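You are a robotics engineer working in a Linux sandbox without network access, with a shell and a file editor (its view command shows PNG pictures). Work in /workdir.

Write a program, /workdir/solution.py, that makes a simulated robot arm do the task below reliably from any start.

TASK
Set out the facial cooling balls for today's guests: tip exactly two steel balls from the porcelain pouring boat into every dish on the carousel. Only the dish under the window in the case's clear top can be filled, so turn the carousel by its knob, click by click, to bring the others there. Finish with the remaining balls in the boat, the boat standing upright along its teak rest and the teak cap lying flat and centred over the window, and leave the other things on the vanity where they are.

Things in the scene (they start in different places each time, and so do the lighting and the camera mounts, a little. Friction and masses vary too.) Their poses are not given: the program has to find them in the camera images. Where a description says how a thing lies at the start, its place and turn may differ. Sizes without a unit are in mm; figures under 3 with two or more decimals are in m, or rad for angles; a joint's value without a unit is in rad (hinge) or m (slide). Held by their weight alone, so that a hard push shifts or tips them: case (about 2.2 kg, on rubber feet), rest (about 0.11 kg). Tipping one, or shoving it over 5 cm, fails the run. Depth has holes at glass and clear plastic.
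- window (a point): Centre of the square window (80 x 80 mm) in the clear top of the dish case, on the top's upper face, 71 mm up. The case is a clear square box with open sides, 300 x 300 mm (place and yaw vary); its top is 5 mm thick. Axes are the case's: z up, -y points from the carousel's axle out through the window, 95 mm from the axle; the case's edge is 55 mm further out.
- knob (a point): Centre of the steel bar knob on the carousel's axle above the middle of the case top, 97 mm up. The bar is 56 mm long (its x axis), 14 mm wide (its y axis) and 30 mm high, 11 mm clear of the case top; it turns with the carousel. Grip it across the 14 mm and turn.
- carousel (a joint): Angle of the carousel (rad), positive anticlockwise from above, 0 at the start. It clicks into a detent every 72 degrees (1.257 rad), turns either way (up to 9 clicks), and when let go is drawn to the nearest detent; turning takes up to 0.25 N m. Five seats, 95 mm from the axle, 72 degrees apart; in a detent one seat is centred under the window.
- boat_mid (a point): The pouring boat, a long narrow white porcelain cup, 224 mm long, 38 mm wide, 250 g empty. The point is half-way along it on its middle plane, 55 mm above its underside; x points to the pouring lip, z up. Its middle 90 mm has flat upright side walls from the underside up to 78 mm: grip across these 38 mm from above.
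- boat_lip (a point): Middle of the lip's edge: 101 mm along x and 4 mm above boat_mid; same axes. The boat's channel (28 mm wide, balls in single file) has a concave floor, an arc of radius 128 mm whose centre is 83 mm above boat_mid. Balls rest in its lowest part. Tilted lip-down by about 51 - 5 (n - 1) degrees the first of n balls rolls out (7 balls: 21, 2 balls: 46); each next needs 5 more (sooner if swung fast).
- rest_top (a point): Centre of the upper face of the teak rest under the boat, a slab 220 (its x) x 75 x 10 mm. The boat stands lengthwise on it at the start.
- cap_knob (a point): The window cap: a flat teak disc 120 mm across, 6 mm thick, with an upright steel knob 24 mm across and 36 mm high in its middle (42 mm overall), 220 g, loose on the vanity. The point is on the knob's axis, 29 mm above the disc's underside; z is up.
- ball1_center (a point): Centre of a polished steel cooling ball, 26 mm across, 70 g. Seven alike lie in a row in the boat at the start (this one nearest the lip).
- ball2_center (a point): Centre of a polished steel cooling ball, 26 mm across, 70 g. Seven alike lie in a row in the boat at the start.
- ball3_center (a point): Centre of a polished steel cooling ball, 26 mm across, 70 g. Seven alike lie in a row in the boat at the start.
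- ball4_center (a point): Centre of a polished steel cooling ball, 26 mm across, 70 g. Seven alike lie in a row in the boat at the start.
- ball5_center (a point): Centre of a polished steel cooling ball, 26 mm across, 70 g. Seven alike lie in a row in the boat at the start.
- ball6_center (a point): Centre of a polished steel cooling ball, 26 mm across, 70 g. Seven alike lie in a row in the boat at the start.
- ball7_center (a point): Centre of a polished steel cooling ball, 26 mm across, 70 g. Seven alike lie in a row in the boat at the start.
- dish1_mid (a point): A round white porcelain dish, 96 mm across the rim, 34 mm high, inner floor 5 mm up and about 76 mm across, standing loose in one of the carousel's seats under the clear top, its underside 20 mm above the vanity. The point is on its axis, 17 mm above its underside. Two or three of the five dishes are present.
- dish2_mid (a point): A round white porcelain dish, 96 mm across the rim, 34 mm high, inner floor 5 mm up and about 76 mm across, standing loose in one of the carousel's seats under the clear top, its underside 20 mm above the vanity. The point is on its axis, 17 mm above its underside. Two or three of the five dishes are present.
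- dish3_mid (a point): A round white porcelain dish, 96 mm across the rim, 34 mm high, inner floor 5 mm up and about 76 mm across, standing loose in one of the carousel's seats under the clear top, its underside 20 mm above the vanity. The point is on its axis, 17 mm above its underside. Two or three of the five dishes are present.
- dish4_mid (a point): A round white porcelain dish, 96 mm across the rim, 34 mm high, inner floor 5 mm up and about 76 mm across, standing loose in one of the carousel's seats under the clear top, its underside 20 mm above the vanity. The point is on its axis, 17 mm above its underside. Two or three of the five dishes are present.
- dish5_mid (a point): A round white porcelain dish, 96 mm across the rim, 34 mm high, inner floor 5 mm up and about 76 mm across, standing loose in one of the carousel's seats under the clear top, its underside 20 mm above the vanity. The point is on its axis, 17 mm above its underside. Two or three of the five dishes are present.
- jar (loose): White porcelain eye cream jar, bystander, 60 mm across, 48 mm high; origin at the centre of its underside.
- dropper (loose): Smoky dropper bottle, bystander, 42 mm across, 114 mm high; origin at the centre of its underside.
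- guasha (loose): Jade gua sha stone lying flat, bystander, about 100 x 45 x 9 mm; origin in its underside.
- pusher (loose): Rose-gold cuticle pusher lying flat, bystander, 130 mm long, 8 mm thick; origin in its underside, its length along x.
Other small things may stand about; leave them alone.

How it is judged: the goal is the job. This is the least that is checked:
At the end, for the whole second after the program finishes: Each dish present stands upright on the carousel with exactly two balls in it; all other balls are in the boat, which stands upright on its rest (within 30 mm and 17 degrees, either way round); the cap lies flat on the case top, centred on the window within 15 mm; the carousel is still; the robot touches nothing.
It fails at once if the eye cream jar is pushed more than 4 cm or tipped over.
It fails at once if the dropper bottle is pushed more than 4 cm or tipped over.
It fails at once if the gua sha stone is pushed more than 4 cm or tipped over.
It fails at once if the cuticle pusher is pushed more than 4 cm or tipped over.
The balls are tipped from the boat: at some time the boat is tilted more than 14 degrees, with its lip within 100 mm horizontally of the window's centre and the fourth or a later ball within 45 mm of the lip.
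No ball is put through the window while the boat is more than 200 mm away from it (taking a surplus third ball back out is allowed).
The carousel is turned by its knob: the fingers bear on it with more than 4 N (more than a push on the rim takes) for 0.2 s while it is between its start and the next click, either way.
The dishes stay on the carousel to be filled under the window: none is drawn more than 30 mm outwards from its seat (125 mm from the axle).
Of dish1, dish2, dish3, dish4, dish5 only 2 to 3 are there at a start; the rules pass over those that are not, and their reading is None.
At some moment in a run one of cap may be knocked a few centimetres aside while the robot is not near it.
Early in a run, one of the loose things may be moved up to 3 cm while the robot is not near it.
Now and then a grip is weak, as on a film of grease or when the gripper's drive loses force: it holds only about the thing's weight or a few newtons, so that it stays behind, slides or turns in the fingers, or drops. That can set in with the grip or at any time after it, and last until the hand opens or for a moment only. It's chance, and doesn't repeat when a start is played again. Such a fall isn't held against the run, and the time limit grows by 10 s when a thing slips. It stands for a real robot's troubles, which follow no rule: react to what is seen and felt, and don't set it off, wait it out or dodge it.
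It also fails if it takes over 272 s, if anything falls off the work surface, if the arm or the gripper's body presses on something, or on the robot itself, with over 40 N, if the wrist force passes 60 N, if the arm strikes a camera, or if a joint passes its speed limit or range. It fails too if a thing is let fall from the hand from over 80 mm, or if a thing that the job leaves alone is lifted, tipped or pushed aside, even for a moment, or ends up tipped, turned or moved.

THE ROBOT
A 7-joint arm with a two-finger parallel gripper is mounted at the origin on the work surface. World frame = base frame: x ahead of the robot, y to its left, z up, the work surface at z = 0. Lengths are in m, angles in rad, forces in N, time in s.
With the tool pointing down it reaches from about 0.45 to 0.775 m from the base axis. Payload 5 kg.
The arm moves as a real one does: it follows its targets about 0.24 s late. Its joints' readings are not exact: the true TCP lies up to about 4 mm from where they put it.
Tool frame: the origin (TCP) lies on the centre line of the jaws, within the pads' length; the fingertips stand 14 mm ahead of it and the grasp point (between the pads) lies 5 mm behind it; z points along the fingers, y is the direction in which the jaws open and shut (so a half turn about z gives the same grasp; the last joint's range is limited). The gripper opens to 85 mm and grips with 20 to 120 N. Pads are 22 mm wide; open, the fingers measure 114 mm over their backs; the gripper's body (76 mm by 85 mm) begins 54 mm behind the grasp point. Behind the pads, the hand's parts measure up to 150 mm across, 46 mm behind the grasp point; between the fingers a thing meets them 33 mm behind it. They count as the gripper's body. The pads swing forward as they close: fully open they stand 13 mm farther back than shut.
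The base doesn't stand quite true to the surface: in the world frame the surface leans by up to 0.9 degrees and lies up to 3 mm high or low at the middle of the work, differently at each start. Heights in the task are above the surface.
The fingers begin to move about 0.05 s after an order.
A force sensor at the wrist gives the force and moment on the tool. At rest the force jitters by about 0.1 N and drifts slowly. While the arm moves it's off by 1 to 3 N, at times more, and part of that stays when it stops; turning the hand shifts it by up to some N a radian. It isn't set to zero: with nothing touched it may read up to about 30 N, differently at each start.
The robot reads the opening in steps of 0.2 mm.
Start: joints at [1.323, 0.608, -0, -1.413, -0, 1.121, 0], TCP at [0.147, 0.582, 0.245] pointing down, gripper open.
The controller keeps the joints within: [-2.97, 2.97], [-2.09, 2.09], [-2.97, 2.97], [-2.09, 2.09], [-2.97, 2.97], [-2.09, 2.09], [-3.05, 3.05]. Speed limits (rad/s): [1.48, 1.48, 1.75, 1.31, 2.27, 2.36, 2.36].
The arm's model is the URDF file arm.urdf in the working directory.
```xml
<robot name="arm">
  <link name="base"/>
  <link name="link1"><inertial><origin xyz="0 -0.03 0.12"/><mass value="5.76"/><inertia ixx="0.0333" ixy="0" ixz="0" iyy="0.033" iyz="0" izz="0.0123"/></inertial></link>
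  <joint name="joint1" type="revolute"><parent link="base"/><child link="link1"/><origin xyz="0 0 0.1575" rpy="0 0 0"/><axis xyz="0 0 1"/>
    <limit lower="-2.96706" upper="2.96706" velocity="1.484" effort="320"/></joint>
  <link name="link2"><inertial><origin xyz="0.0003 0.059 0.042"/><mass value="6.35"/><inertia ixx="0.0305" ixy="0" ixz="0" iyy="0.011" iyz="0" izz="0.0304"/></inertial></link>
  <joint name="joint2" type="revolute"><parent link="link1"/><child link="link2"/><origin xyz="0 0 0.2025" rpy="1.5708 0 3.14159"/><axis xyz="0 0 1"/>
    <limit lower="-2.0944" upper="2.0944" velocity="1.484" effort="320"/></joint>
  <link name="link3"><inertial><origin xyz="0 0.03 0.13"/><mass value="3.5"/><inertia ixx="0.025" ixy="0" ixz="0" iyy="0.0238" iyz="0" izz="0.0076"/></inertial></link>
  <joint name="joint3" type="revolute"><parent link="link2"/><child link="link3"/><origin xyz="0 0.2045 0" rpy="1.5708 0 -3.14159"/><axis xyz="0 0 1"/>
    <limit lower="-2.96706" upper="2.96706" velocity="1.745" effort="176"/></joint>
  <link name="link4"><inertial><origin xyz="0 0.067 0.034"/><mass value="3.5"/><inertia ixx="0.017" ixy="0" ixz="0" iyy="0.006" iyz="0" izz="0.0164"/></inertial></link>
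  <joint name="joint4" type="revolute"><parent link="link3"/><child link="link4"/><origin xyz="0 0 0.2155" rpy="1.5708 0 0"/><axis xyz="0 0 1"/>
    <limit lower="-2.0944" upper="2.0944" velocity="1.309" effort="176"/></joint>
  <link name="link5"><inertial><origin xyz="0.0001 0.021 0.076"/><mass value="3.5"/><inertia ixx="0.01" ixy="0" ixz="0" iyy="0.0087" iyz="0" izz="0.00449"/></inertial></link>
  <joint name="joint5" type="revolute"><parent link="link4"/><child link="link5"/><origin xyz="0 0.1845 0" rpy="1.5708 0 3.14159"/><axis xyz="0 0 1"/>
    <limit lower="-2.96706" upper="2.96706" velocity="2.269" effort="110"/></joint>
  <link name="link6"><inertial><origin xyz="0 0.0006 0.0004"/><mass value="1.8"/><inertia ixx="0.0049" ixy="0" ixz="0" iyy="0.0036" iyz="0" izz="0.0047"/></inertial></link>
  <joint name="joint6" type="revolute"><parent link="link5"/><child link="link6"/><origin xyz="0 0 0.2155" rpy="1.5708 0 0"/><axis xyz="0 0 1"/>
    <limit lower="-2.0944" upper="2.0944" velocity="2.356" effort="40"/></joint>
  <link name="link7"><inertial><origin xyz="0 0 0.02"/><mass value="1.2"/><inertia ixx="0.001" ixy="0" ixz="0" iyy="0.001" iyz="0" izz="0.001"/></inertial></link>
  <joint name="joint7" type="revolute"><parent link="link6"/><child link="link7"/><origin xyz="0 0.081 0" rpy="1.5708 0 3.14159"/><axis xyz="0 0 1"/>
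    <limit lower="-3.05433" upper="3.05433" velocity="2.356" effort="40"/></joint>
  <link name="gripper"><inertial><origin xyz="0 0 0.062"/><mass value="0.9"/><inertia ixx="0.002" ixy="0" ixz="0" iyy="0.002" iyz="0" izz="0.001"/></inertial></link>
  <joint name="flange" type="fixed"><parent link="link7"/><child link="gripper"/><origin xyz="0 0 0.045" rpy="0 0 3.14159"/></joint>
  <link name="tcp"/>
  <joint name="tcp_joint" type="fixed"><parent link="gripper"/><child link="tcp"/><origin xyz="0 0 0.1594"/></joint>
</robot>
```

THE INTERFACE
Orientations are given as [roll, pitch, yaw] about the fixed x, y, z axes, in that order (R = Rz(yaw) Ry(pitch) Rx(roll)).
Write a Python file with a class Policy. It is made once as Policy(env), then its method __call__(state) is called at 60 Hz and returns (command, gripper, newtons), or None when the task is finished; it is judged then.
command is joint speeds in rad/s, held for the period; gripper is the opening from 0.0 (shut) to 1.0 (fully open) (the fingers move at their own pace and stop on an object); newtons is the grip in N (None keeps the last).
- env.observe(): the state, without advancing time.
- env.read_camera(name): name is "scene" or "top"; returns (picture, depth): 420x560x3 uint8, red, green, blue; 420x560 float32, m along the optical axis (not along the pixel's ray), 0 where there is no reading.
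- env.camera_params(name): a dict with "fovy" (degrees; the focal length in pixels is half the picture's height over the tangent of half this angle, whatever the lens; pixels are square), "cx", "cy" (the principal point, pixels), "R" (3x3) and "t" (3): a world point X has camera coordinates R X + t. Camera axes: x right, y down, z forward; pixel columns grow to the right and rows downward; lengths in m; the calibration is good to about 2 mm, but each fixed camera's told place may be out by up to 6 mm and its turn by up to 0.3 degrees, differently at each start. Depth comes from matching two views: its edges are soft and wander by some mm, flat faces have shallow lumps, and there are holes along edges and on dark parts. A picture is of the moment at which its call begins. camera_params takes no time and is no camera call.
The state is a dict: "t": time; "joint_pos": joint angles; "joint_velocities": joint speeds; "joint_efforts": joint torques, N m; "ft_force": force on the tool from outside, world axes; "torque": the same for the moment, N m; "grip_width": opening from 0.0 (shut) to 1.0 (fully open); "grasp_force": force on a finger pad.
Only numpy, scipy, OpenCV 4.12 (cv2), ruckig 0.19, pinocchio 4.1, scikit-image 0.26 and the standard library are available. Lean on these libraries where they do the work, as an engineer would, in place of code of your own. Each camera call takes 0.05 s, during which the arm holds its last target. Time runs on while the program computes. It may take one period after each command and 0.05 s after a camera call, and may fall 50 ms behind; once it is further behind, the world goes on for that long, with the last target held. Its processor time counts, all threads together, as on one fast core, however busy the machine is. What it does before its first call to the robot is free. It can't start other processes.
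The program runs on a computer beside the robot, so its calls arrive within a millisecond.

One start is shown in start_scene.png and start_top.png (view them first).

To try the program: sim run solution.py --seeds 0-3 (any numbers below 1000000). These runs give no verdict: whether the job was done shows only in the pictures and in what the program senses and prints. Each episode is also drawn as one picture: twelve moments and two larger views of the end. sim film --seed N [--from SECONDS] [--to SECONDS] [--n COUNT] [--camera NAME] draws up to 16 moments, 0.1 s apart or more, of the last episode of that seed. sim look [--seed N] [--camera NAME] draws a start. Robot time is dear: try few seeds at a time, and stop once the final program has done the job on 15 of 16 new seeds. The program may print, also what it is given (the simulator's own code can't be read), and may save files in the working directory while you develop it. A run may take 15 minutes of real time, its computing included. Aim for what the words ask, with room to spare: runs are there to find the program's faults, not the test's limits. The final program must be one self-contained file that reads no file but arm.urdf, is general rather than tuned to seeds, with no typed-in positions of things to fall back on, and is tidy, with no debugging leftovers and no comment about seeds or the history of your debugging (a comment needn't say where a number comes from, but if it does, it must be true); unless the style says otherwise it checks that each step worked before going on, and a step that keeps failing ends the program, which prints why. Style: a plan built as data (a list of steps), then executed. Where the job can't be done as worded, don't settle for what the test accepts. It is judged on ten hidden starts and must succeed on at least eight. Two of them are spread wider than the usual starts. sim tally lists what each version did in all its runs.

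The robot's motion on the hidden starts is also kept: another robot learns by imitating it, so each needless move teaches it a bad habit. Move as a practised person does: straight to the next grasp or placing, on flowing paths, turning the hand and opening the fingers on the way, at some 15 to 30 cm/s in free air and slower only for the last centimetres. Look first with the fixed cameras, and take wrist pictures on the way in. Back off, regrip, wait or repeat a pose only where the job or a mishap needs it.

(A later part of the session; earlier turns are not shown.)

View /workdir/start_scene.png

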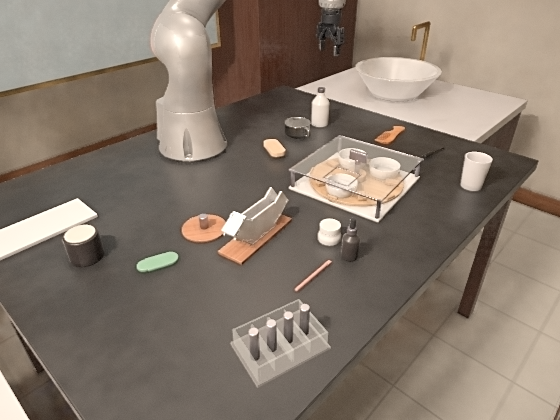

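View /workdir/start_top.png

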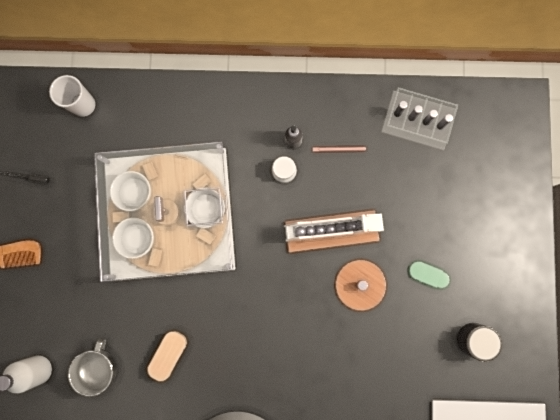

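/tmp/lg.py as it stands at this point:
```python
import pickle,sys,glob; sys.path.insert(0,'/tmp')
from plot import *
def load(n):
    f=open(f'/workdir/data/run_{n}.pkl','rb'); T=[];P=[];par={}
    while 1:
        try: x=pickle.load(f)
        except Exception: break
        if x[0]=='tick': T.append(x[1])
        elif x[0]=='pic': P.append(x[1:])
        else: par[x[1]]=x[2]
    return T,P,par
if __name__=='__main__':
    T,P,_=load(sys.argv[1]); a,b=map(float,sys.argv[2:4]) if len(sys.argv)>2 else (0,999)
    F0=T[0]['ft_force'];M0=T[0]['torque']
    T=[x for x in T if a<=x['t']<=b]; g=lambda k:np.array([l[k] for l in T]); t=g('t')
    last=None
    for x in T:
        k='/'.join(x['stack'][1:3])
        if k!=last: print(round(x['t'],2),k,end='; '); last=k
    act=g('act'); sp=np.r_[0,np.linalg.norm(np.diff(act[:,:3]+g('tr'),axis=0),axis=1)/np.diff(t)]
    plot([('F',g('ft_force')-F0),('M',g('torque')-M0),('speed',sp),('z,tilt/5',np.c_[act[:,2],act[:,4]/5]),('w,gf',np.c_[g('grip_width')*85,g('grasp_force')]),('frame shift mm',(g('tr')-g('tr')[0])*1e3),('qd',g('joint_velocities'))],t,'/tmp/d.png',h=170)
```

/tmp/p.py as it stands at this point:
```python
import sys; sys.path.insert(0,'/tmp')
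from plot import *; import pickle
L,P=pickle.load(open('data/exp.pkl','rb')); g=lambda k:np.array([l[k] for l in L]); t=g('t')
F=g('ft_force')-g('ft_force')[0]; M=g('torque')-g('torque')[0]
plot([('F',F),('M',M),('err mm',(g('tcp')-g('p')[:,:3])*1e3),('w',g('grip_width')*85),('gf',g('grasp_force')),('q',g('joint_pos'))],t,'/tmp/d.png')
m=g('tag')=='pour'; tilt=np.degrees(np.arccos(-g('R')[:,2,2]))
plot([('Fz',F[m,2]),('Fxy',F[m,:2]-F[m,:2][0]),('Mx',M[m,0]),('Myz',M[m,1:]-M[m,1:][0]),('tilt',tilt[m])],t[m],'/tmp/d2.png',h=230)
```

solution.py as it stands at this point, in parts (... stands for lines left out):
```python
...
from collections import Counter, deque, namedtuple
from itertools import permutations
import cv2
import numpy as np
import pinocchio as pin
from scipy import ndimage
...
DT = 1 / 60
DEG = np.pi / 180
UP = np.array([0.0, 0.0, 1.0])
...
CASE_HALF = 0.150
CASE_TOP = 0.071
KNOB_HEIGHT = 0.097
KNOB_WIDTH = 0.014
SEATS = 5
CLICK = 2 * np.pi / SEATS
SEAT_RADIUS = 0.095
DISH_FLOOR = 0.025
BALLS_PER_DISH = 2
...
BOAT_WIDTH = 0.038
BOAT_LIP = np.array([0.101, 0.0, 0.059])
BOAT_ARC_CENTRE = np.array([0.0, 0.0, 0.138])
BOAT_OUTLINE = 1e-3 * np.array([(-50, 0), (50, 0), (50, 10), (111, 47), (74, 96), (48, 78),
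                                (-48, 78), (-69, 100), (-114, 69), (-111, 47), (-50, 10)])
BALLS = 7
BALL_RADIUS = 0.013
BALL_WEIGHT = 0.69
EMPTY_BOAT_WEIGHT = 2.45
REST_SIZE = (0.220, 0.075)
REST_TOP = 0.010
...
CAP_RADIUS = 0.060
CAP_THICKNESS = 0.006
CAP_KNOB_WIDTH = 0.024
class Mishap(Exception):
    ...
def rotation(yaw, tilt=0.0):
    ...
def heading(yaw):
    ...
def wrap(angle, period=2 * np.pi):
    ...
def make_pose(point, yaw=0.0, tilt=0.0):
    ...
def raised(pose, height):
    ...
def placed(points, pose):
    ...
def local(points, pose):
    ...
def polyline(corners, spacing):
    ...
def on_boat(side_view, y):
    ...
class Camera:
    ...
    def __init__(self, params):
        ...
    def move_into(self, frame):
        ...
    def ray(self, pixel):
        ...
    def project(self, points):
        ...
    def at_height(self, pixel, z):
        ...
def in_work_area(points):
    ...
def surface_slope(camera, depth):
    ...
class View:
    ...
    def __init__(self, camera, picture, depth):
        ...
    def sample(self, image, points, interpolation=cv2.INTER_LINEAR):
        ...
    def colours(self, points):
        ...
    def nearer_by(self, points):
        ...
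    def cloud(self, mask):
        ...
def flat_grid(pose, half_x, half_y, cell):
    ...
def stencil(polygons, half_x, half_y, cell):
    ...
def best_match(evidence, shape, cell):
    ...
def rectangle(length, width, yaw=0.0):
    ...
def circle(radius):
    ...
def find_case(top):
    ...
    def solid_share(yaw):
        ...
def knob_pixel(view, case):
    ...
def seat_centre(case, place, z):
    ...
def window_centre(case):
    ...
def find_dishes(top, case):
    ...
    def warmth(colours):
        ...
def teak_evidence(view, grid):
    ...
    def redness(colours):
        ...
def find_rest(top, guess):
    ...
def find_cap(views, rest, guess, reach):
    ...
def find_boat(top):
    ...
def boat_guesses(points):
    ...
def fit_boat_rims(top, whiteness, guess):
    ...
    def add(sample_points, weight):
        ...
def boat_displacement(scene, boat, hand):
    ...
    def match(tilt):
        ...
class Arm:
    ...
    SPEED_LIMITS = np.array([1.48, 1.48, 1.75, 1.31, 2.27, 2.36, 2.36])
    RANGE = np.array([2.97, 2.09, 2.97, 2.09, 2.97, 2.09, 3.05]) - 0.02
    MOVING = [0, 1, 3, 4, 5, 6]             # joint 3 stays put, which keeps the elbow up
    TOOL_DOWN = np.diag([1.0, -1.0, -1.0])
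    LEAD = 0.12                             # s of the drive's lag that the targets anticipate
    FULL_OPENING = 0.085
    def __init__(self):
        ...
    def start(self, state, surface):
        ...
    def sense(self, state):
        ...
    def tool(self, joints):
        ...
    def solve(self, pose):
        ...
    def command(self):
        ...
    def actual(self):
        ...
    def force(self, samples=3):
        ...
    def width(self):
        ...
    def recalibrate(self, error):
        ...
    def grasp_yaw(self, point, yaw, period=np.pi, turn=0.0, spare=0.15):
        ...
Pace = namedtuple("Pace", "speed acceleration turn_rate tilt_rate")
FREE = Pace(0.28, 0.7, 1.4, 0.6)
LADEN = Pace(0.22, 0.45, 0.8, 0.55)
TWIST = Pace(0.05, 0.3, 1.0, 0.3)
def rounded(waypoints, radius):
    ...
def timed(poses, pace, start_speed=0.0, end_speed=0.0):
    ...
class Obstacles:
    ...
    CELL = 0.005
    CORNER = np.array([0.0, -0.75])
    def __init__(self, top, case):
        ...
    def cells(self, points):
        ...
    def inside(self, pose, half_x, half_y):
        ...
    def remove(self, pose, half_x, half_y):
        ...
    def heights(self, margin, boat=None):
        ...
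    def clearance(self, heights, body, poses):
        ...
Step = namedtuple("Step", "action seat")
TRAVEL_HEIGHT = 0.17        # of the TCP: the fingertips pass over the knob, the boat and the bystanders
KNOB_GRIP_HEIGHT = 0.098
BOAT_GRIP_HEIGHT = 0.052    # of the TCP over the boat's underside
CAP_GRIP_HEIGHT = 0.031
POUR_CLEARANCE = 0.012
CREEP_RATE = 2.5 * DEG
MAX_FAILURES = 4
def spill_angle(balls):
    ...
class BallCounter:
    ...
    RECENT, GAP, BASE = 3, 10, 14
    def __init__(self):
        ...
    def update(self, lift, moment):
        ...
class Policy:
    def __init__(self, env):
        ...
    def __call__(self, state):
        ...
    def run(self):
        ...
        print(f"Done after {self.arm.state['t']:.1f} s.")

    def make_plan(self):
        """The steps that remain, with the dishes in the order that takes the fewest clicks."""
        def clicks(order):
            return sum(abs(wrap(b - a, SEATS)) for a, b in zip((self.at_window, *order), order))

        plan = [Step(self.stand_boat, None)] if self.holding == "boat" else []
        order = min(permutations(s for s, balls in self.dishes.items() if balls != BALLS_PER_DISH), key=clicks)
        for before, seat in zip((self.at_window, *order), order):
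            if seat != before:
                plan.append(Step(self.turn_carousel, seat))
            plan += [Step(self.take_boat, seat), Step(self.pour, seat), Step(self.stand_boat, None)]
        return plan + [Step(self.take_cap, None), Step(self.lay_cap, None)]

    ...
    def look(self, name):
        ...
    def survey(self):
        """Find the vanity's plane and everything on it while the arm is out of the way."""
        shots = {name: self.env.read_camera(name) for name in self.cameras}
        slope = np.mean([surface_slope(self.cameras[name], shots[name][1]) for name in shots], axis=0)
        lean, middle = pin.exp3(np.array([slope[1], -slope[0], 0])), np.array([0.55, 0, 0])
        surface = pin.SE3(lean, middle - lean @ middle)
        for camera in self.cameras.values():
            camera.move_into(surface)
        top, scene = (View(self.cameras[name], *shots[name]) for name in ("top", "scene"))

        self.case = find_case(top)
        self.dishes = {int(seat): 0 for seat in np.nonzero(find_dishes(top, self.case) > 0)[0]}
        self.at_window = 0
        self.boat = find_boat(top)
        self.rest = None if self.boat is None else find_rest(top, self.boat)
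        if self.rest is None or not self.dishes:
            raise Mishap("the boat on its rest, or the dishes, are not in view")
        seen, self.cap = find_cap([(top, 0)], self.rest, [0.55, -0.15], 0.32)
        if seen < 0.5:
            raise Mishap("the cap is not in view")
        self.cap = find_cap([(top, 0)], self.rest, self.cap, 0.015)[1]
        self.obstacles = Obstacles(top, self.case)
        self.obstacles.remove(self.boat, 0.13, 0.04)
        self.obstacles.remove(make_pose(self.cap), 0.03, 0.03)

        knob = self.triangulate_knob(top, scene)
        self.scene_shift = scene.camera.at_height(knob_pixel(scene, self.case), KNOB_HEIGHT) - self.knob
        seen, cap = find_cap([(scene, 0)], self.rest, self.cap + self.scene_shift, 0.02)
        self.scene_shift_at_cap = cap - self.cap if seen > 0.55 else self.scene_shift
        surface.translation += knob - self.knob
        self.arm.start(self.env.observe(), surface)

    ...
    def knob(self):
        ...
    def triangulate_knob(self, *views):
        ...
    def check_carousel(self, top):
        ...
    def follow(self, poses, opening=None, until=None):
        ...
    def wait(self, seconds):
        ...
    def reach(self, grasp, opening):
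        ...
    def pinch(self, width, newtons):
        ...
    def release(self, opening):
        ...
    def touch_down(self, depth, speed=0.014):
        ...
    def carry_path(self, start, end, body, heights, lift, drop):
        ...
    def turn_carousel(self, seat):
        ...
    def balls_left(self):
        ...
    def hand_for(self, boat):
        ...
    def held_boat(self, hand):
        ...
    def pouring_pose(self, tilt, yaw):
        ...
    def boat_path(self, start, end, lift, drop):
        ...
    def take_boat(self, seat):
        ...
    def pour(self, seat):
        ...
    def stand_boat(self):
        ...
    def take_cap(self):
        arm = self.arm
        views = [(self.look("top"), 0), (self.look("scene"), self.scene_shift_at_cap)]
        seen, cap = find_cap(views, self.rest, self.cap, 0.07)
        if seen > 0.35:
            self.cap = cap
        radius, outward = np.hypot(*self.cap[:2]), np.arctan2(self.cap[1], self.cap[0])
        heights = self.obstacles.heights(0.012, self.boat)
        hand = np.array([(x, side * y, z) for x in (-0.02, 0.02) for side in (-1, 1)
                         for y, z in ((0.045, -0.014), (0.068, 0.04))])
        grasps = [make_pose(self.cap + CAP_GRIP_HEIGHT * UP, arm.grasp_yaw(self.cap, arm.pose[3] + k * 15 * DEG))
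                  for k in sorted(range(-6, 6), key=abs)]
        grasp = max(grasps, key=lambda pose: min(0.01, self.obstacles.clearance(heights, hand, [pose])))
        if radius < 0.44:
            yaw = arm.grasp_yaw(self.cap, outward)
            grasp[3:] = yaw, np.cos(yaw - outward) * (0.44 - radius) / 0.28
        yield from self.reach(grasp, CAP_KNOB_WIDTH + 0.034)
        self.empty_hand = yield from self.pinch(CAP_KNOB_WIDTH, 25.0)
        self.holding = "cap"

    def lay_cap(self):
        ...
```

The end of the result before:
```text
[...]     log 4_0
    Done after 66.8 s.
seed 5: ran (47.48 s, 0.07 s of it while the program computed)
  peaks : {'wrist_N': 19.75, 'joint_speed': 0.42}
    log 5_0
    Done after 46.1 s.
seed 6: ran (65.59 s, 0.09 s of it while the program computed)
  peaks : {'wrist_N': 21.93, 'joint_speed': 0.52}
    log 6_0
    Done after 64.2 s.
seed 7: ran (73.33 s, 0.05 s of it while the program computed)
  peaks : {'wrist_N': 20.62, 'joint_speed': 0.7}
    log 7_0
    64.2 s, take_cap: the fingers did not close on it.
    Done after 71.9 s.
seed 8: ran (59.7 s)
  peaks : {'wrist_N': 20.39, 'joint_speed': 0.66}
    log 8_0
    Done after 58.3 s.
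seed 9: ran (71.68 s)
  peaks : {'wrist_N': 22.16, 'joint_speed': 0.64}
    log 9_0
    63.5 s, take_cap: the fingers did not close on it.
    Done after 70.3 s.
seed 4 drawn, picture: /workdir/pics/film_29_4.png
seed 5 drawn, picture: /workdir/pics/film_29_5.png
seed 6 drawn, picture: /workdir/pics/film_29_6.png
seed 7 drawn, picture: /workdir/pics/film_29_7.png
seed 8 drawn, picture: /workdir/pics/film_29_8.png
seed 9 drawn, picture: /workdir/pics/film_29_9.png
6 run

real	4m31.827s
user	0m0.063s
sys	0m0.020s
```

```bash
cd /workdir; cat > /tmp/v.py <<'E'
import sys; sys.path.insert(0,'/tmp')
from lg import *
exec(open('/workdir/solution.py').read())
np.set_printoptions(precision=1,suppress=True,linewidth=220)
def views(n):
    T,P,par=load(n); C={k:Camera(par[k]) for k in par}
    sl=np.mean([surface_slope(C[p[0]],p[3][1]) for p in P[:2]],0)
    R=pin.exp3(np.array([sl[1],-sl[0],0])); m=np.array([.55,0,0]); fr=pin.SE3(R,m-R@m)
    for c in C.values(): c.move_into(fr)
    return T,[(p[0],p[1],p[2],View(C[p[0]],*p[3]),p[4]) for p in P]
def col(h,a,b,hole=None):
    c=cv2.applyColorMap(np.clip((np.nan_to_num(h)-a)/(b-a)*255,0,255).astype(np.uint8),cv2.COLORMAP_TURBO)
    if hole is not None: c[hole]=0
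    return c
def sheet(tiles,n,fn='/tmp/d.png'):
    tiles=tiles+[tiles[0]*0]*(-len(tiles)%n); cv2.imwrite(fn,np.vstack([np.hstack(tiles[i:i+n]) for i in range(0,len(tiles),n)]))
E
cat > /tmp/t4.py <<'E'
exec(open('/tmp/v.py').read())
tiles=[];rows=[]
for n in sys.argv[1:]:
    T,V=views(n)
    for name,t,st,v,ex in V:
        if name=='top' and 'stand_boat' in st:
            c=v.camera.project(seat_centre(ex['case'],0,.04)).astype(int); sl=np.s_[c[1]-28:c[1]+28,c[0]-28:c[0]+28]
            im=cv2.resize(np.hstack([v.picture[sl][...,::-1],col(v.height[sl],.01,.08,v.hole[sl])]),None,fx=4,fy=4,interpolation=0); cv2.putText(im,n,(5,15),0,.5,(0,0,255)); tiles.append(im)
sheet(tiles,4)
E
python /tmp/t4.py 3_0 4_0 5_0 6_0 7_0 8_0 9_0
cat > /tmp/t5.py <<'E'
import sys; sys.path.insert(0,'/tmp')
from lg import *
exec(open('/workdir/solution.py').read())
import itertools
ims=[]
for n in sys.argv[1:]:
    T,P,_=load(n)
    for k,grp in itertools.groupby(T,lambda x:x['stack'][1:2]==['pour'] and 'follow' not in x['stack']):
        G=list(grp)
        if not k or len(G)<40: continue
        g=lambda k:np.array([l[k] for l in G]); t=g('t'); F=g('ft_force')[:,2]; a=g('act'); ax=heading(a[0,3]+np.pi/2)*np.sign(a[0,4]); M=-g('torque')@ax
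        c=BallCounter(); ev=[]
        for i in range(len(G)):
            o=c.count; c.update(F[i],M[i])
            if c.count>o: ev.append(i)
        M=M-np.median(M[8:]-M[:-8])/8*np.arange(len(M)); mk=np.zeros(len(G)); mk[ev]=1
        plot([(n+' '+str(np.round(abs(a[ev,4])/DEG,1)),np.c_[F-F[:20].mean(),(M-M[:20].mean())*10,mk].clip(-2,2.5))],t,'/tmp/x.png',W=620,h=200); ims.append(cv2.imread('/tmp/x.png'))
        print(n,np.round(abs(a[ev,4])/DEG,1))
ims+=[ims[0]*0]*(-len(ims)%3); cv2.imwrite('/tmp/d2.png',np.vstack([np.hstack(ims[i:i+3]) for i in range(0,len(ims),3)]))
E
python /tmp/t5.py 3_0 4_0 5_0 6_0 7_0 8_0 9_0
```

View /tmp/d.png

View /tmp/d2.png

View /workdir/pics/film_29_7.png

```text
3_0 [20.2 25.4 21.3]
3_0 [29.5 34.7 32.4]
3_0 [39.8 46.  40.6]
4_0 [21.1 24.5 19.2]
4_0 [30.2 35.5 31.9]
4_0 [40.1 46.2 41.5]
5_0 [21.6 22.9 19.4 14.7]
5_0 [30.4 35.7 31.6]
6_0 [20.4 24.9 20.2]
6_0 [30.  35.  29.6]
6_0 [40.  46.2 42.7]
7_0 [20.9 25.6 20.8]
7_0 [30.3 35.6 28.6]
7_0 [40.  46.2 43.3 38.4]
8_0 [20.5 24.7 20. ]
8_0 [29.6 34.6 30.4]
8_0 [39.7 45.8 40.5]
9_0 [21.  25.3 21.1]
9_0 [30.  35.3 29.9]
9_0 [39.8 46.1 41.4]
```

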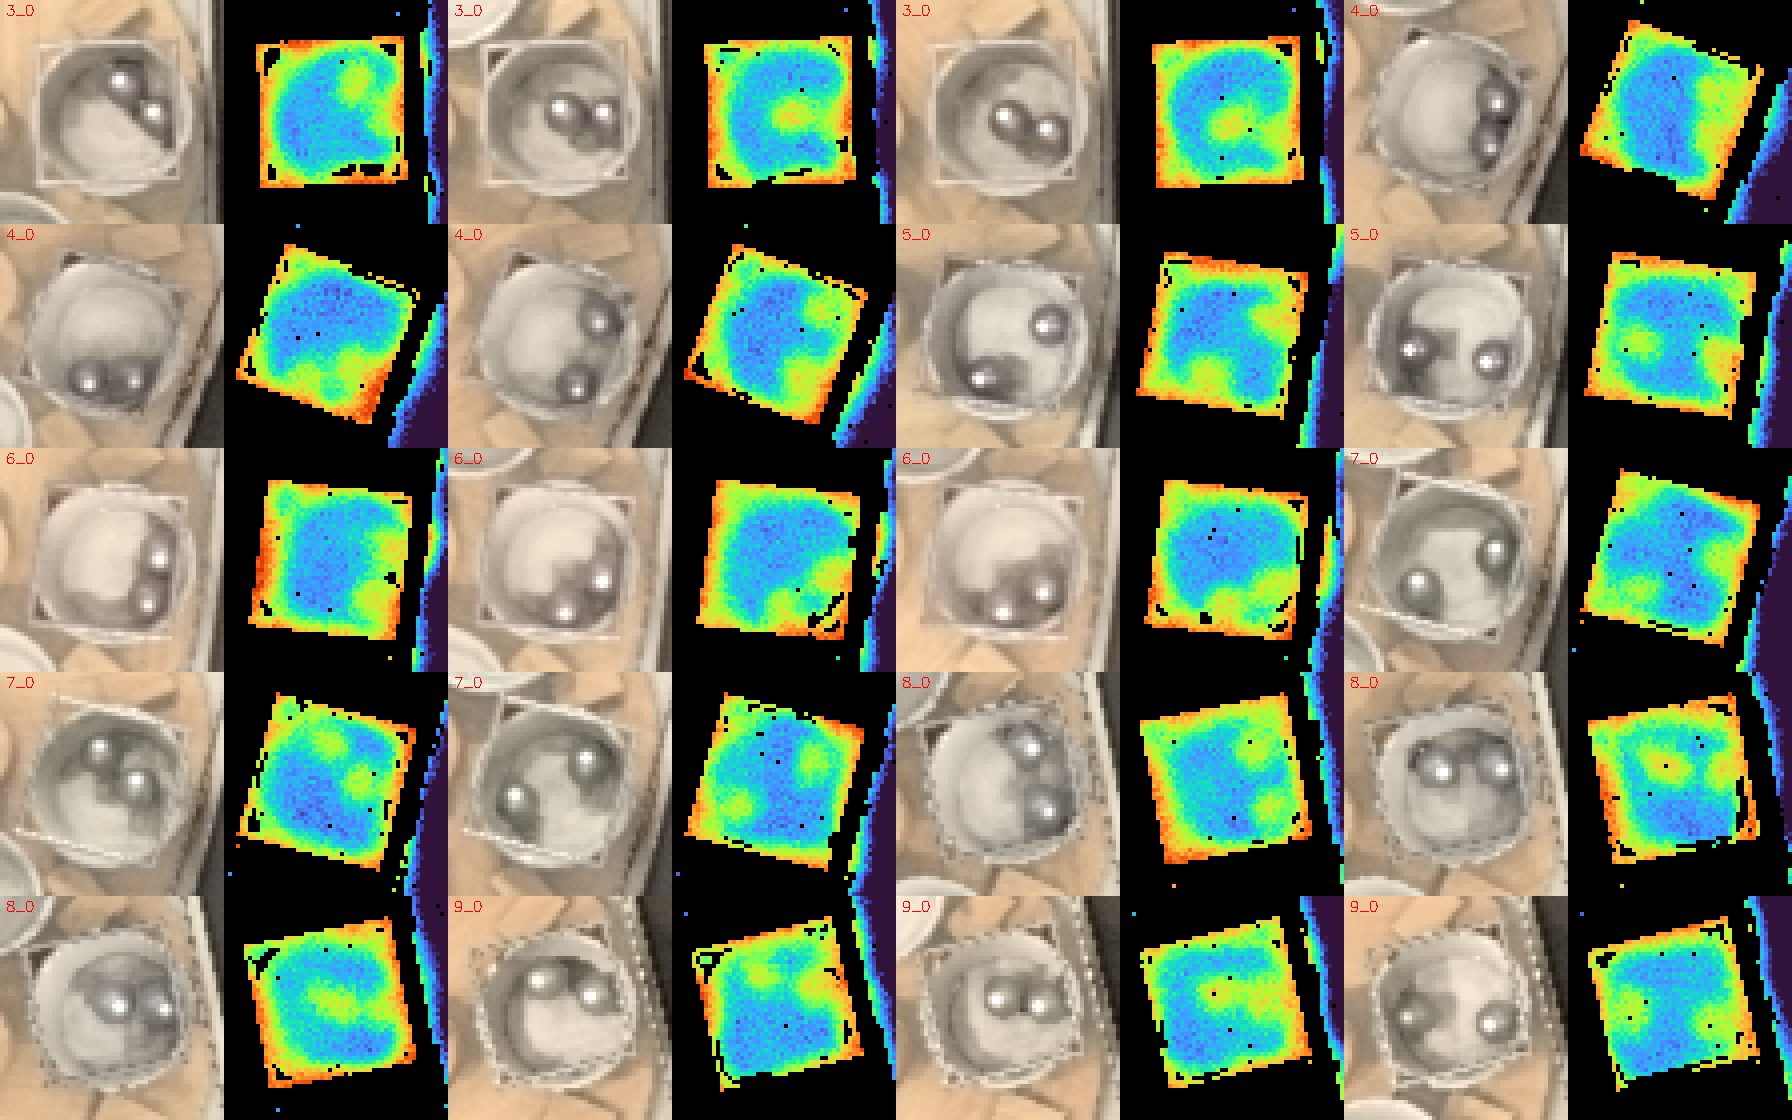

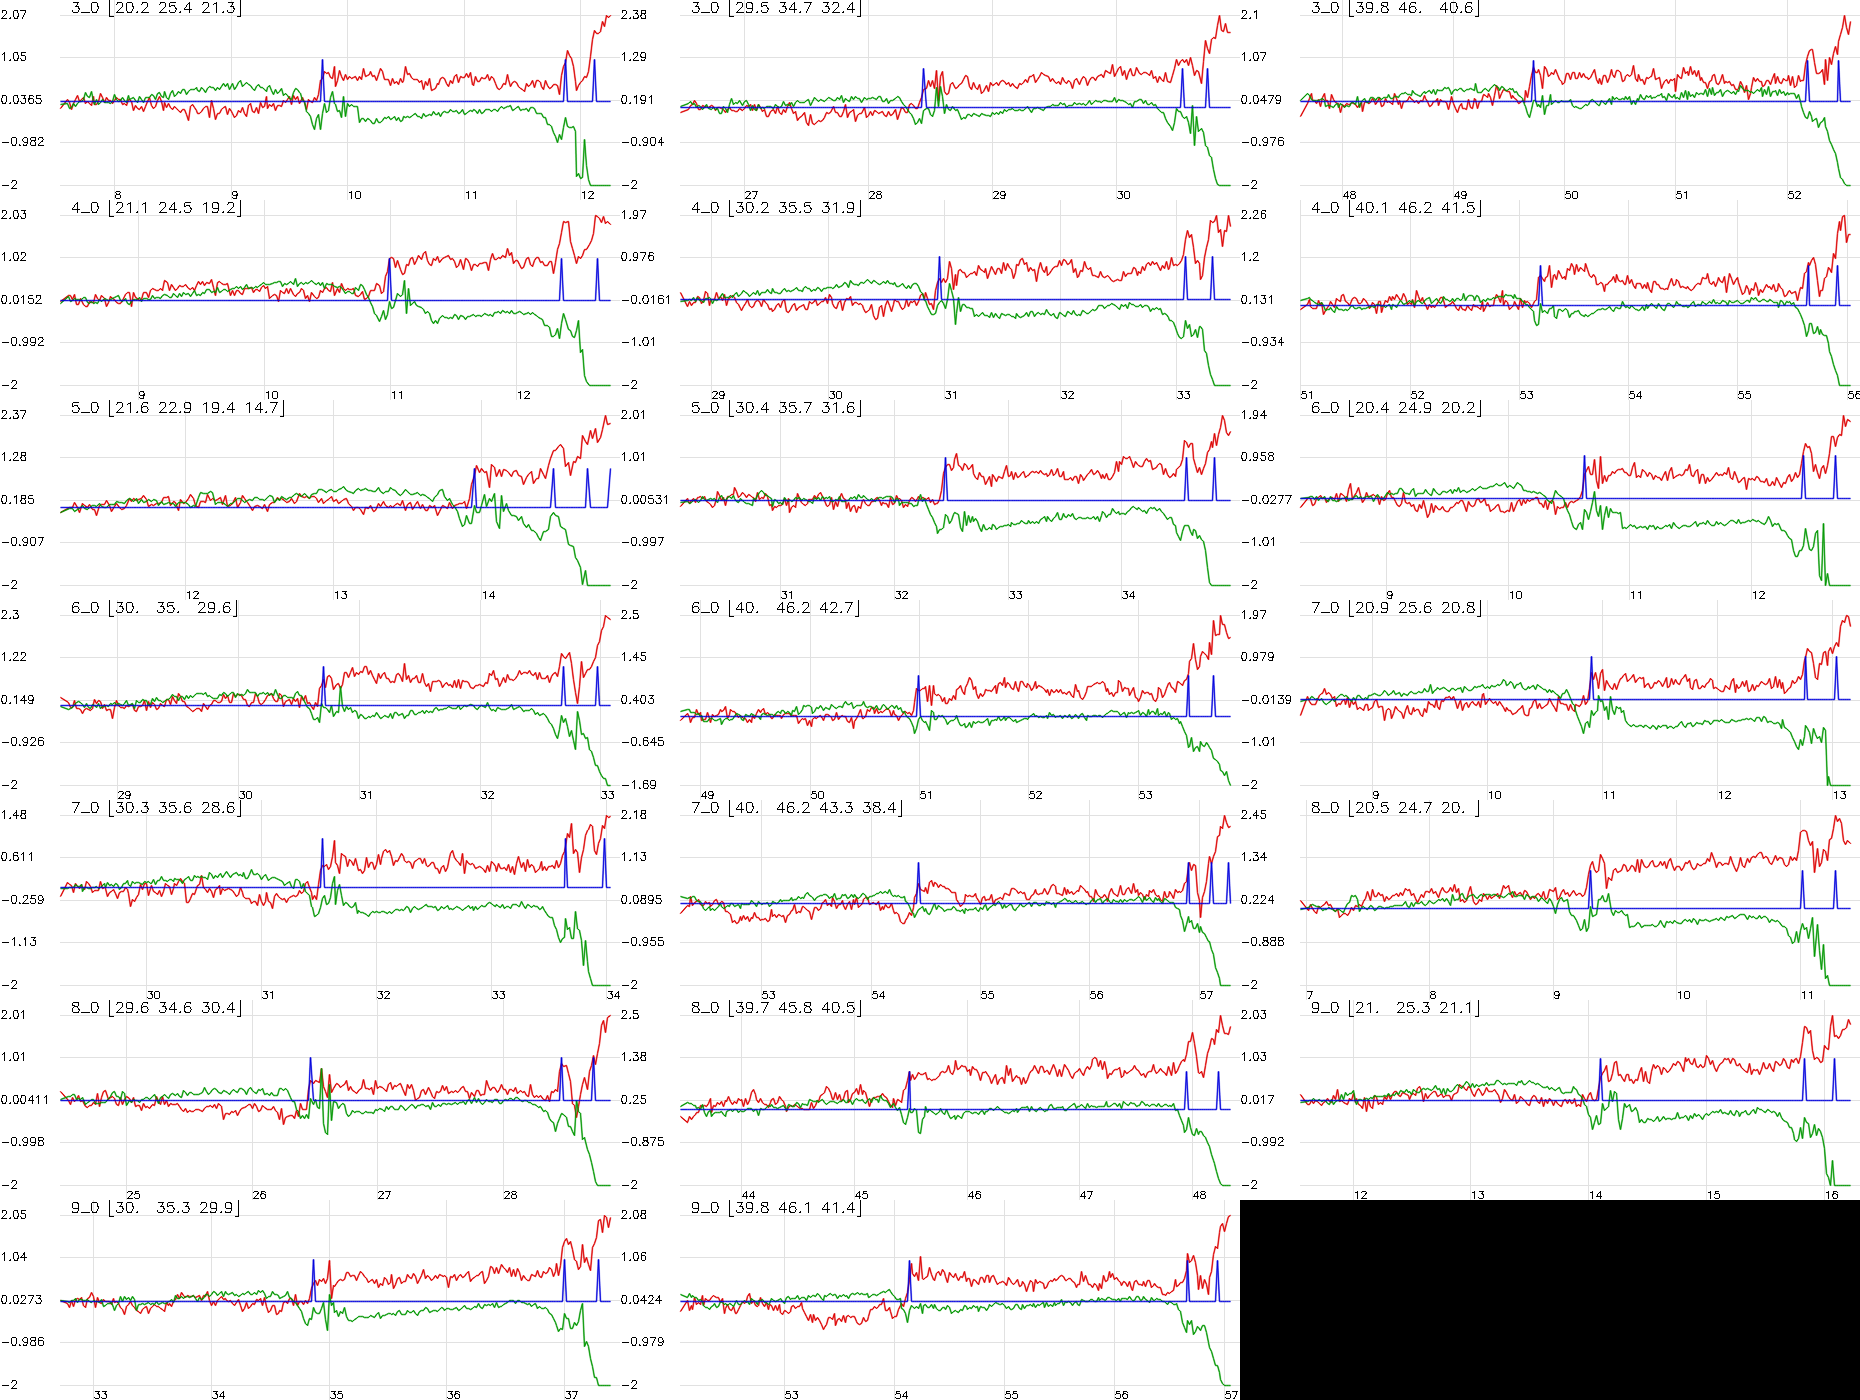

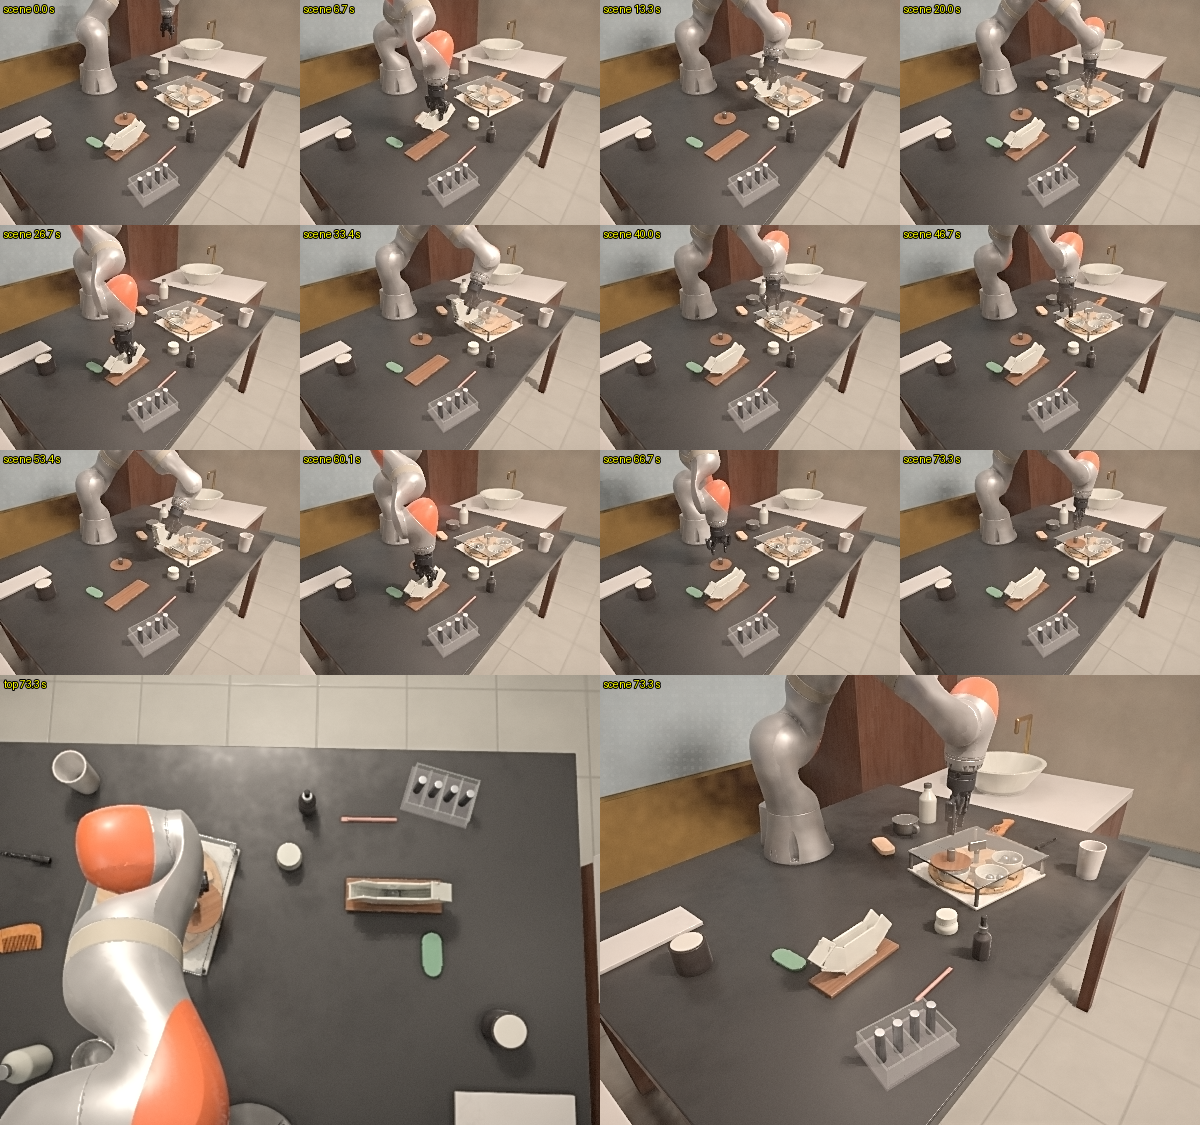

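```bash
cd /workdir; cat > /tmp/t6.py <<'E'
exec(open('/tmp/v.py').read())
tiles=[]
for n in sys.argv[1:]:
    T,V=views(n)
    for i,(name,t,st,v,ex) in enumerate(V):
        if 'take_cap' in st and name=='top':
            v2=V[i+1][3]; g=flat_grid(make_pose([*ex['cap'][:2],.006]),.13,.13,.002); sh=ex['scene_shift_at_cap']
            s,c=find_cap([(v,0),(v2,sh)],ex['rest'],ex['cap'],.07); print(n,t,round(s,2),(c-ex['cap'])*1e3,sh*1e3,ex['scene_shift']*1e3)
            tiles.append(cv2.resize(np.hstack([V[0][3].sample(V[0][3].picture,g)[...,::-1],v.sample(v.picture,g)[...,::-1],col(teak_evidence(v,g),-1,1),v2.sample(v2.picture,g+sh)[...,::-1],col(teak_evidence(v2,g+sh),-1,1)]),None,fx=1.4,fy=1.4))
sheet(tiles,2)
E
python /tmp/t6.py 3_0 4_0 5_0 6_0 7_0 8_0 9_0; cp /tmp/d.png /tmp/d2.png; python /tmp/lg.py 7_0 60 73
```

View /tmp/d2.png

View /tmp/d.png

```text
3_0 55.7167 0.67 [-46.4  -2.6   0. ] [ 5.3 -7.3 -0. ] [ 5.3 -7.3 -0. ]
4_0 59.5583 0.22 [ 19.5 -18.3   0. ] [-8.  11.4 -0. ] [-8.  11.4 -0. ]
5_0 37.8167 0.96 [ 46.9 -11.2   0. ] [ 6.1 -8.   0. ] [-1.4 -3.1 -0. ]
6_0 57.325 0.99 [-0.4 41.4  0. ] [ 6.3 -2.2  0. ] [-0.5  3.9 -0. ]
7_0 60.8333 0.34 [-49.9  18.2   0. ] [-2.8  4.4  0. ] [-0.6 10.5 -0. ]
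7_0 64.2333 0.6 [-49.2  13.    0. ] [-2.8  4.4  0. ] [-0.6 10.5 -0. ]
8_0 51.25 0.86 [21.3 34.   0. ] [ 20.3 -10.6   0. ] [ 14.4 -13.6  -0. ]
9_0 60.2167 0.3 [-28.1 -42.5   0. ] [-10.9   1.8  -0. ] [-10.9   1.8  -0. ]
9_0 63.45 0.51 [-28.2 -43.3   0. ] [-10.9   1.8  -0. ] [-10.9   1.8  -0. ]
60.0 stand_boat/touch_down; 60.63 stand_boat/release; 60.83 take_cap/reach; 63.13 take_cap/pinch; 64.23 take_cap/reach; 67.15 take_cap/pinch; 67.9 lay_cap/follow; 70.2 lay_cap/touch_down; 70.9 lay_cap/release; 71.1 lay_cap/follow; 71.78 lay_cap/wait;
```

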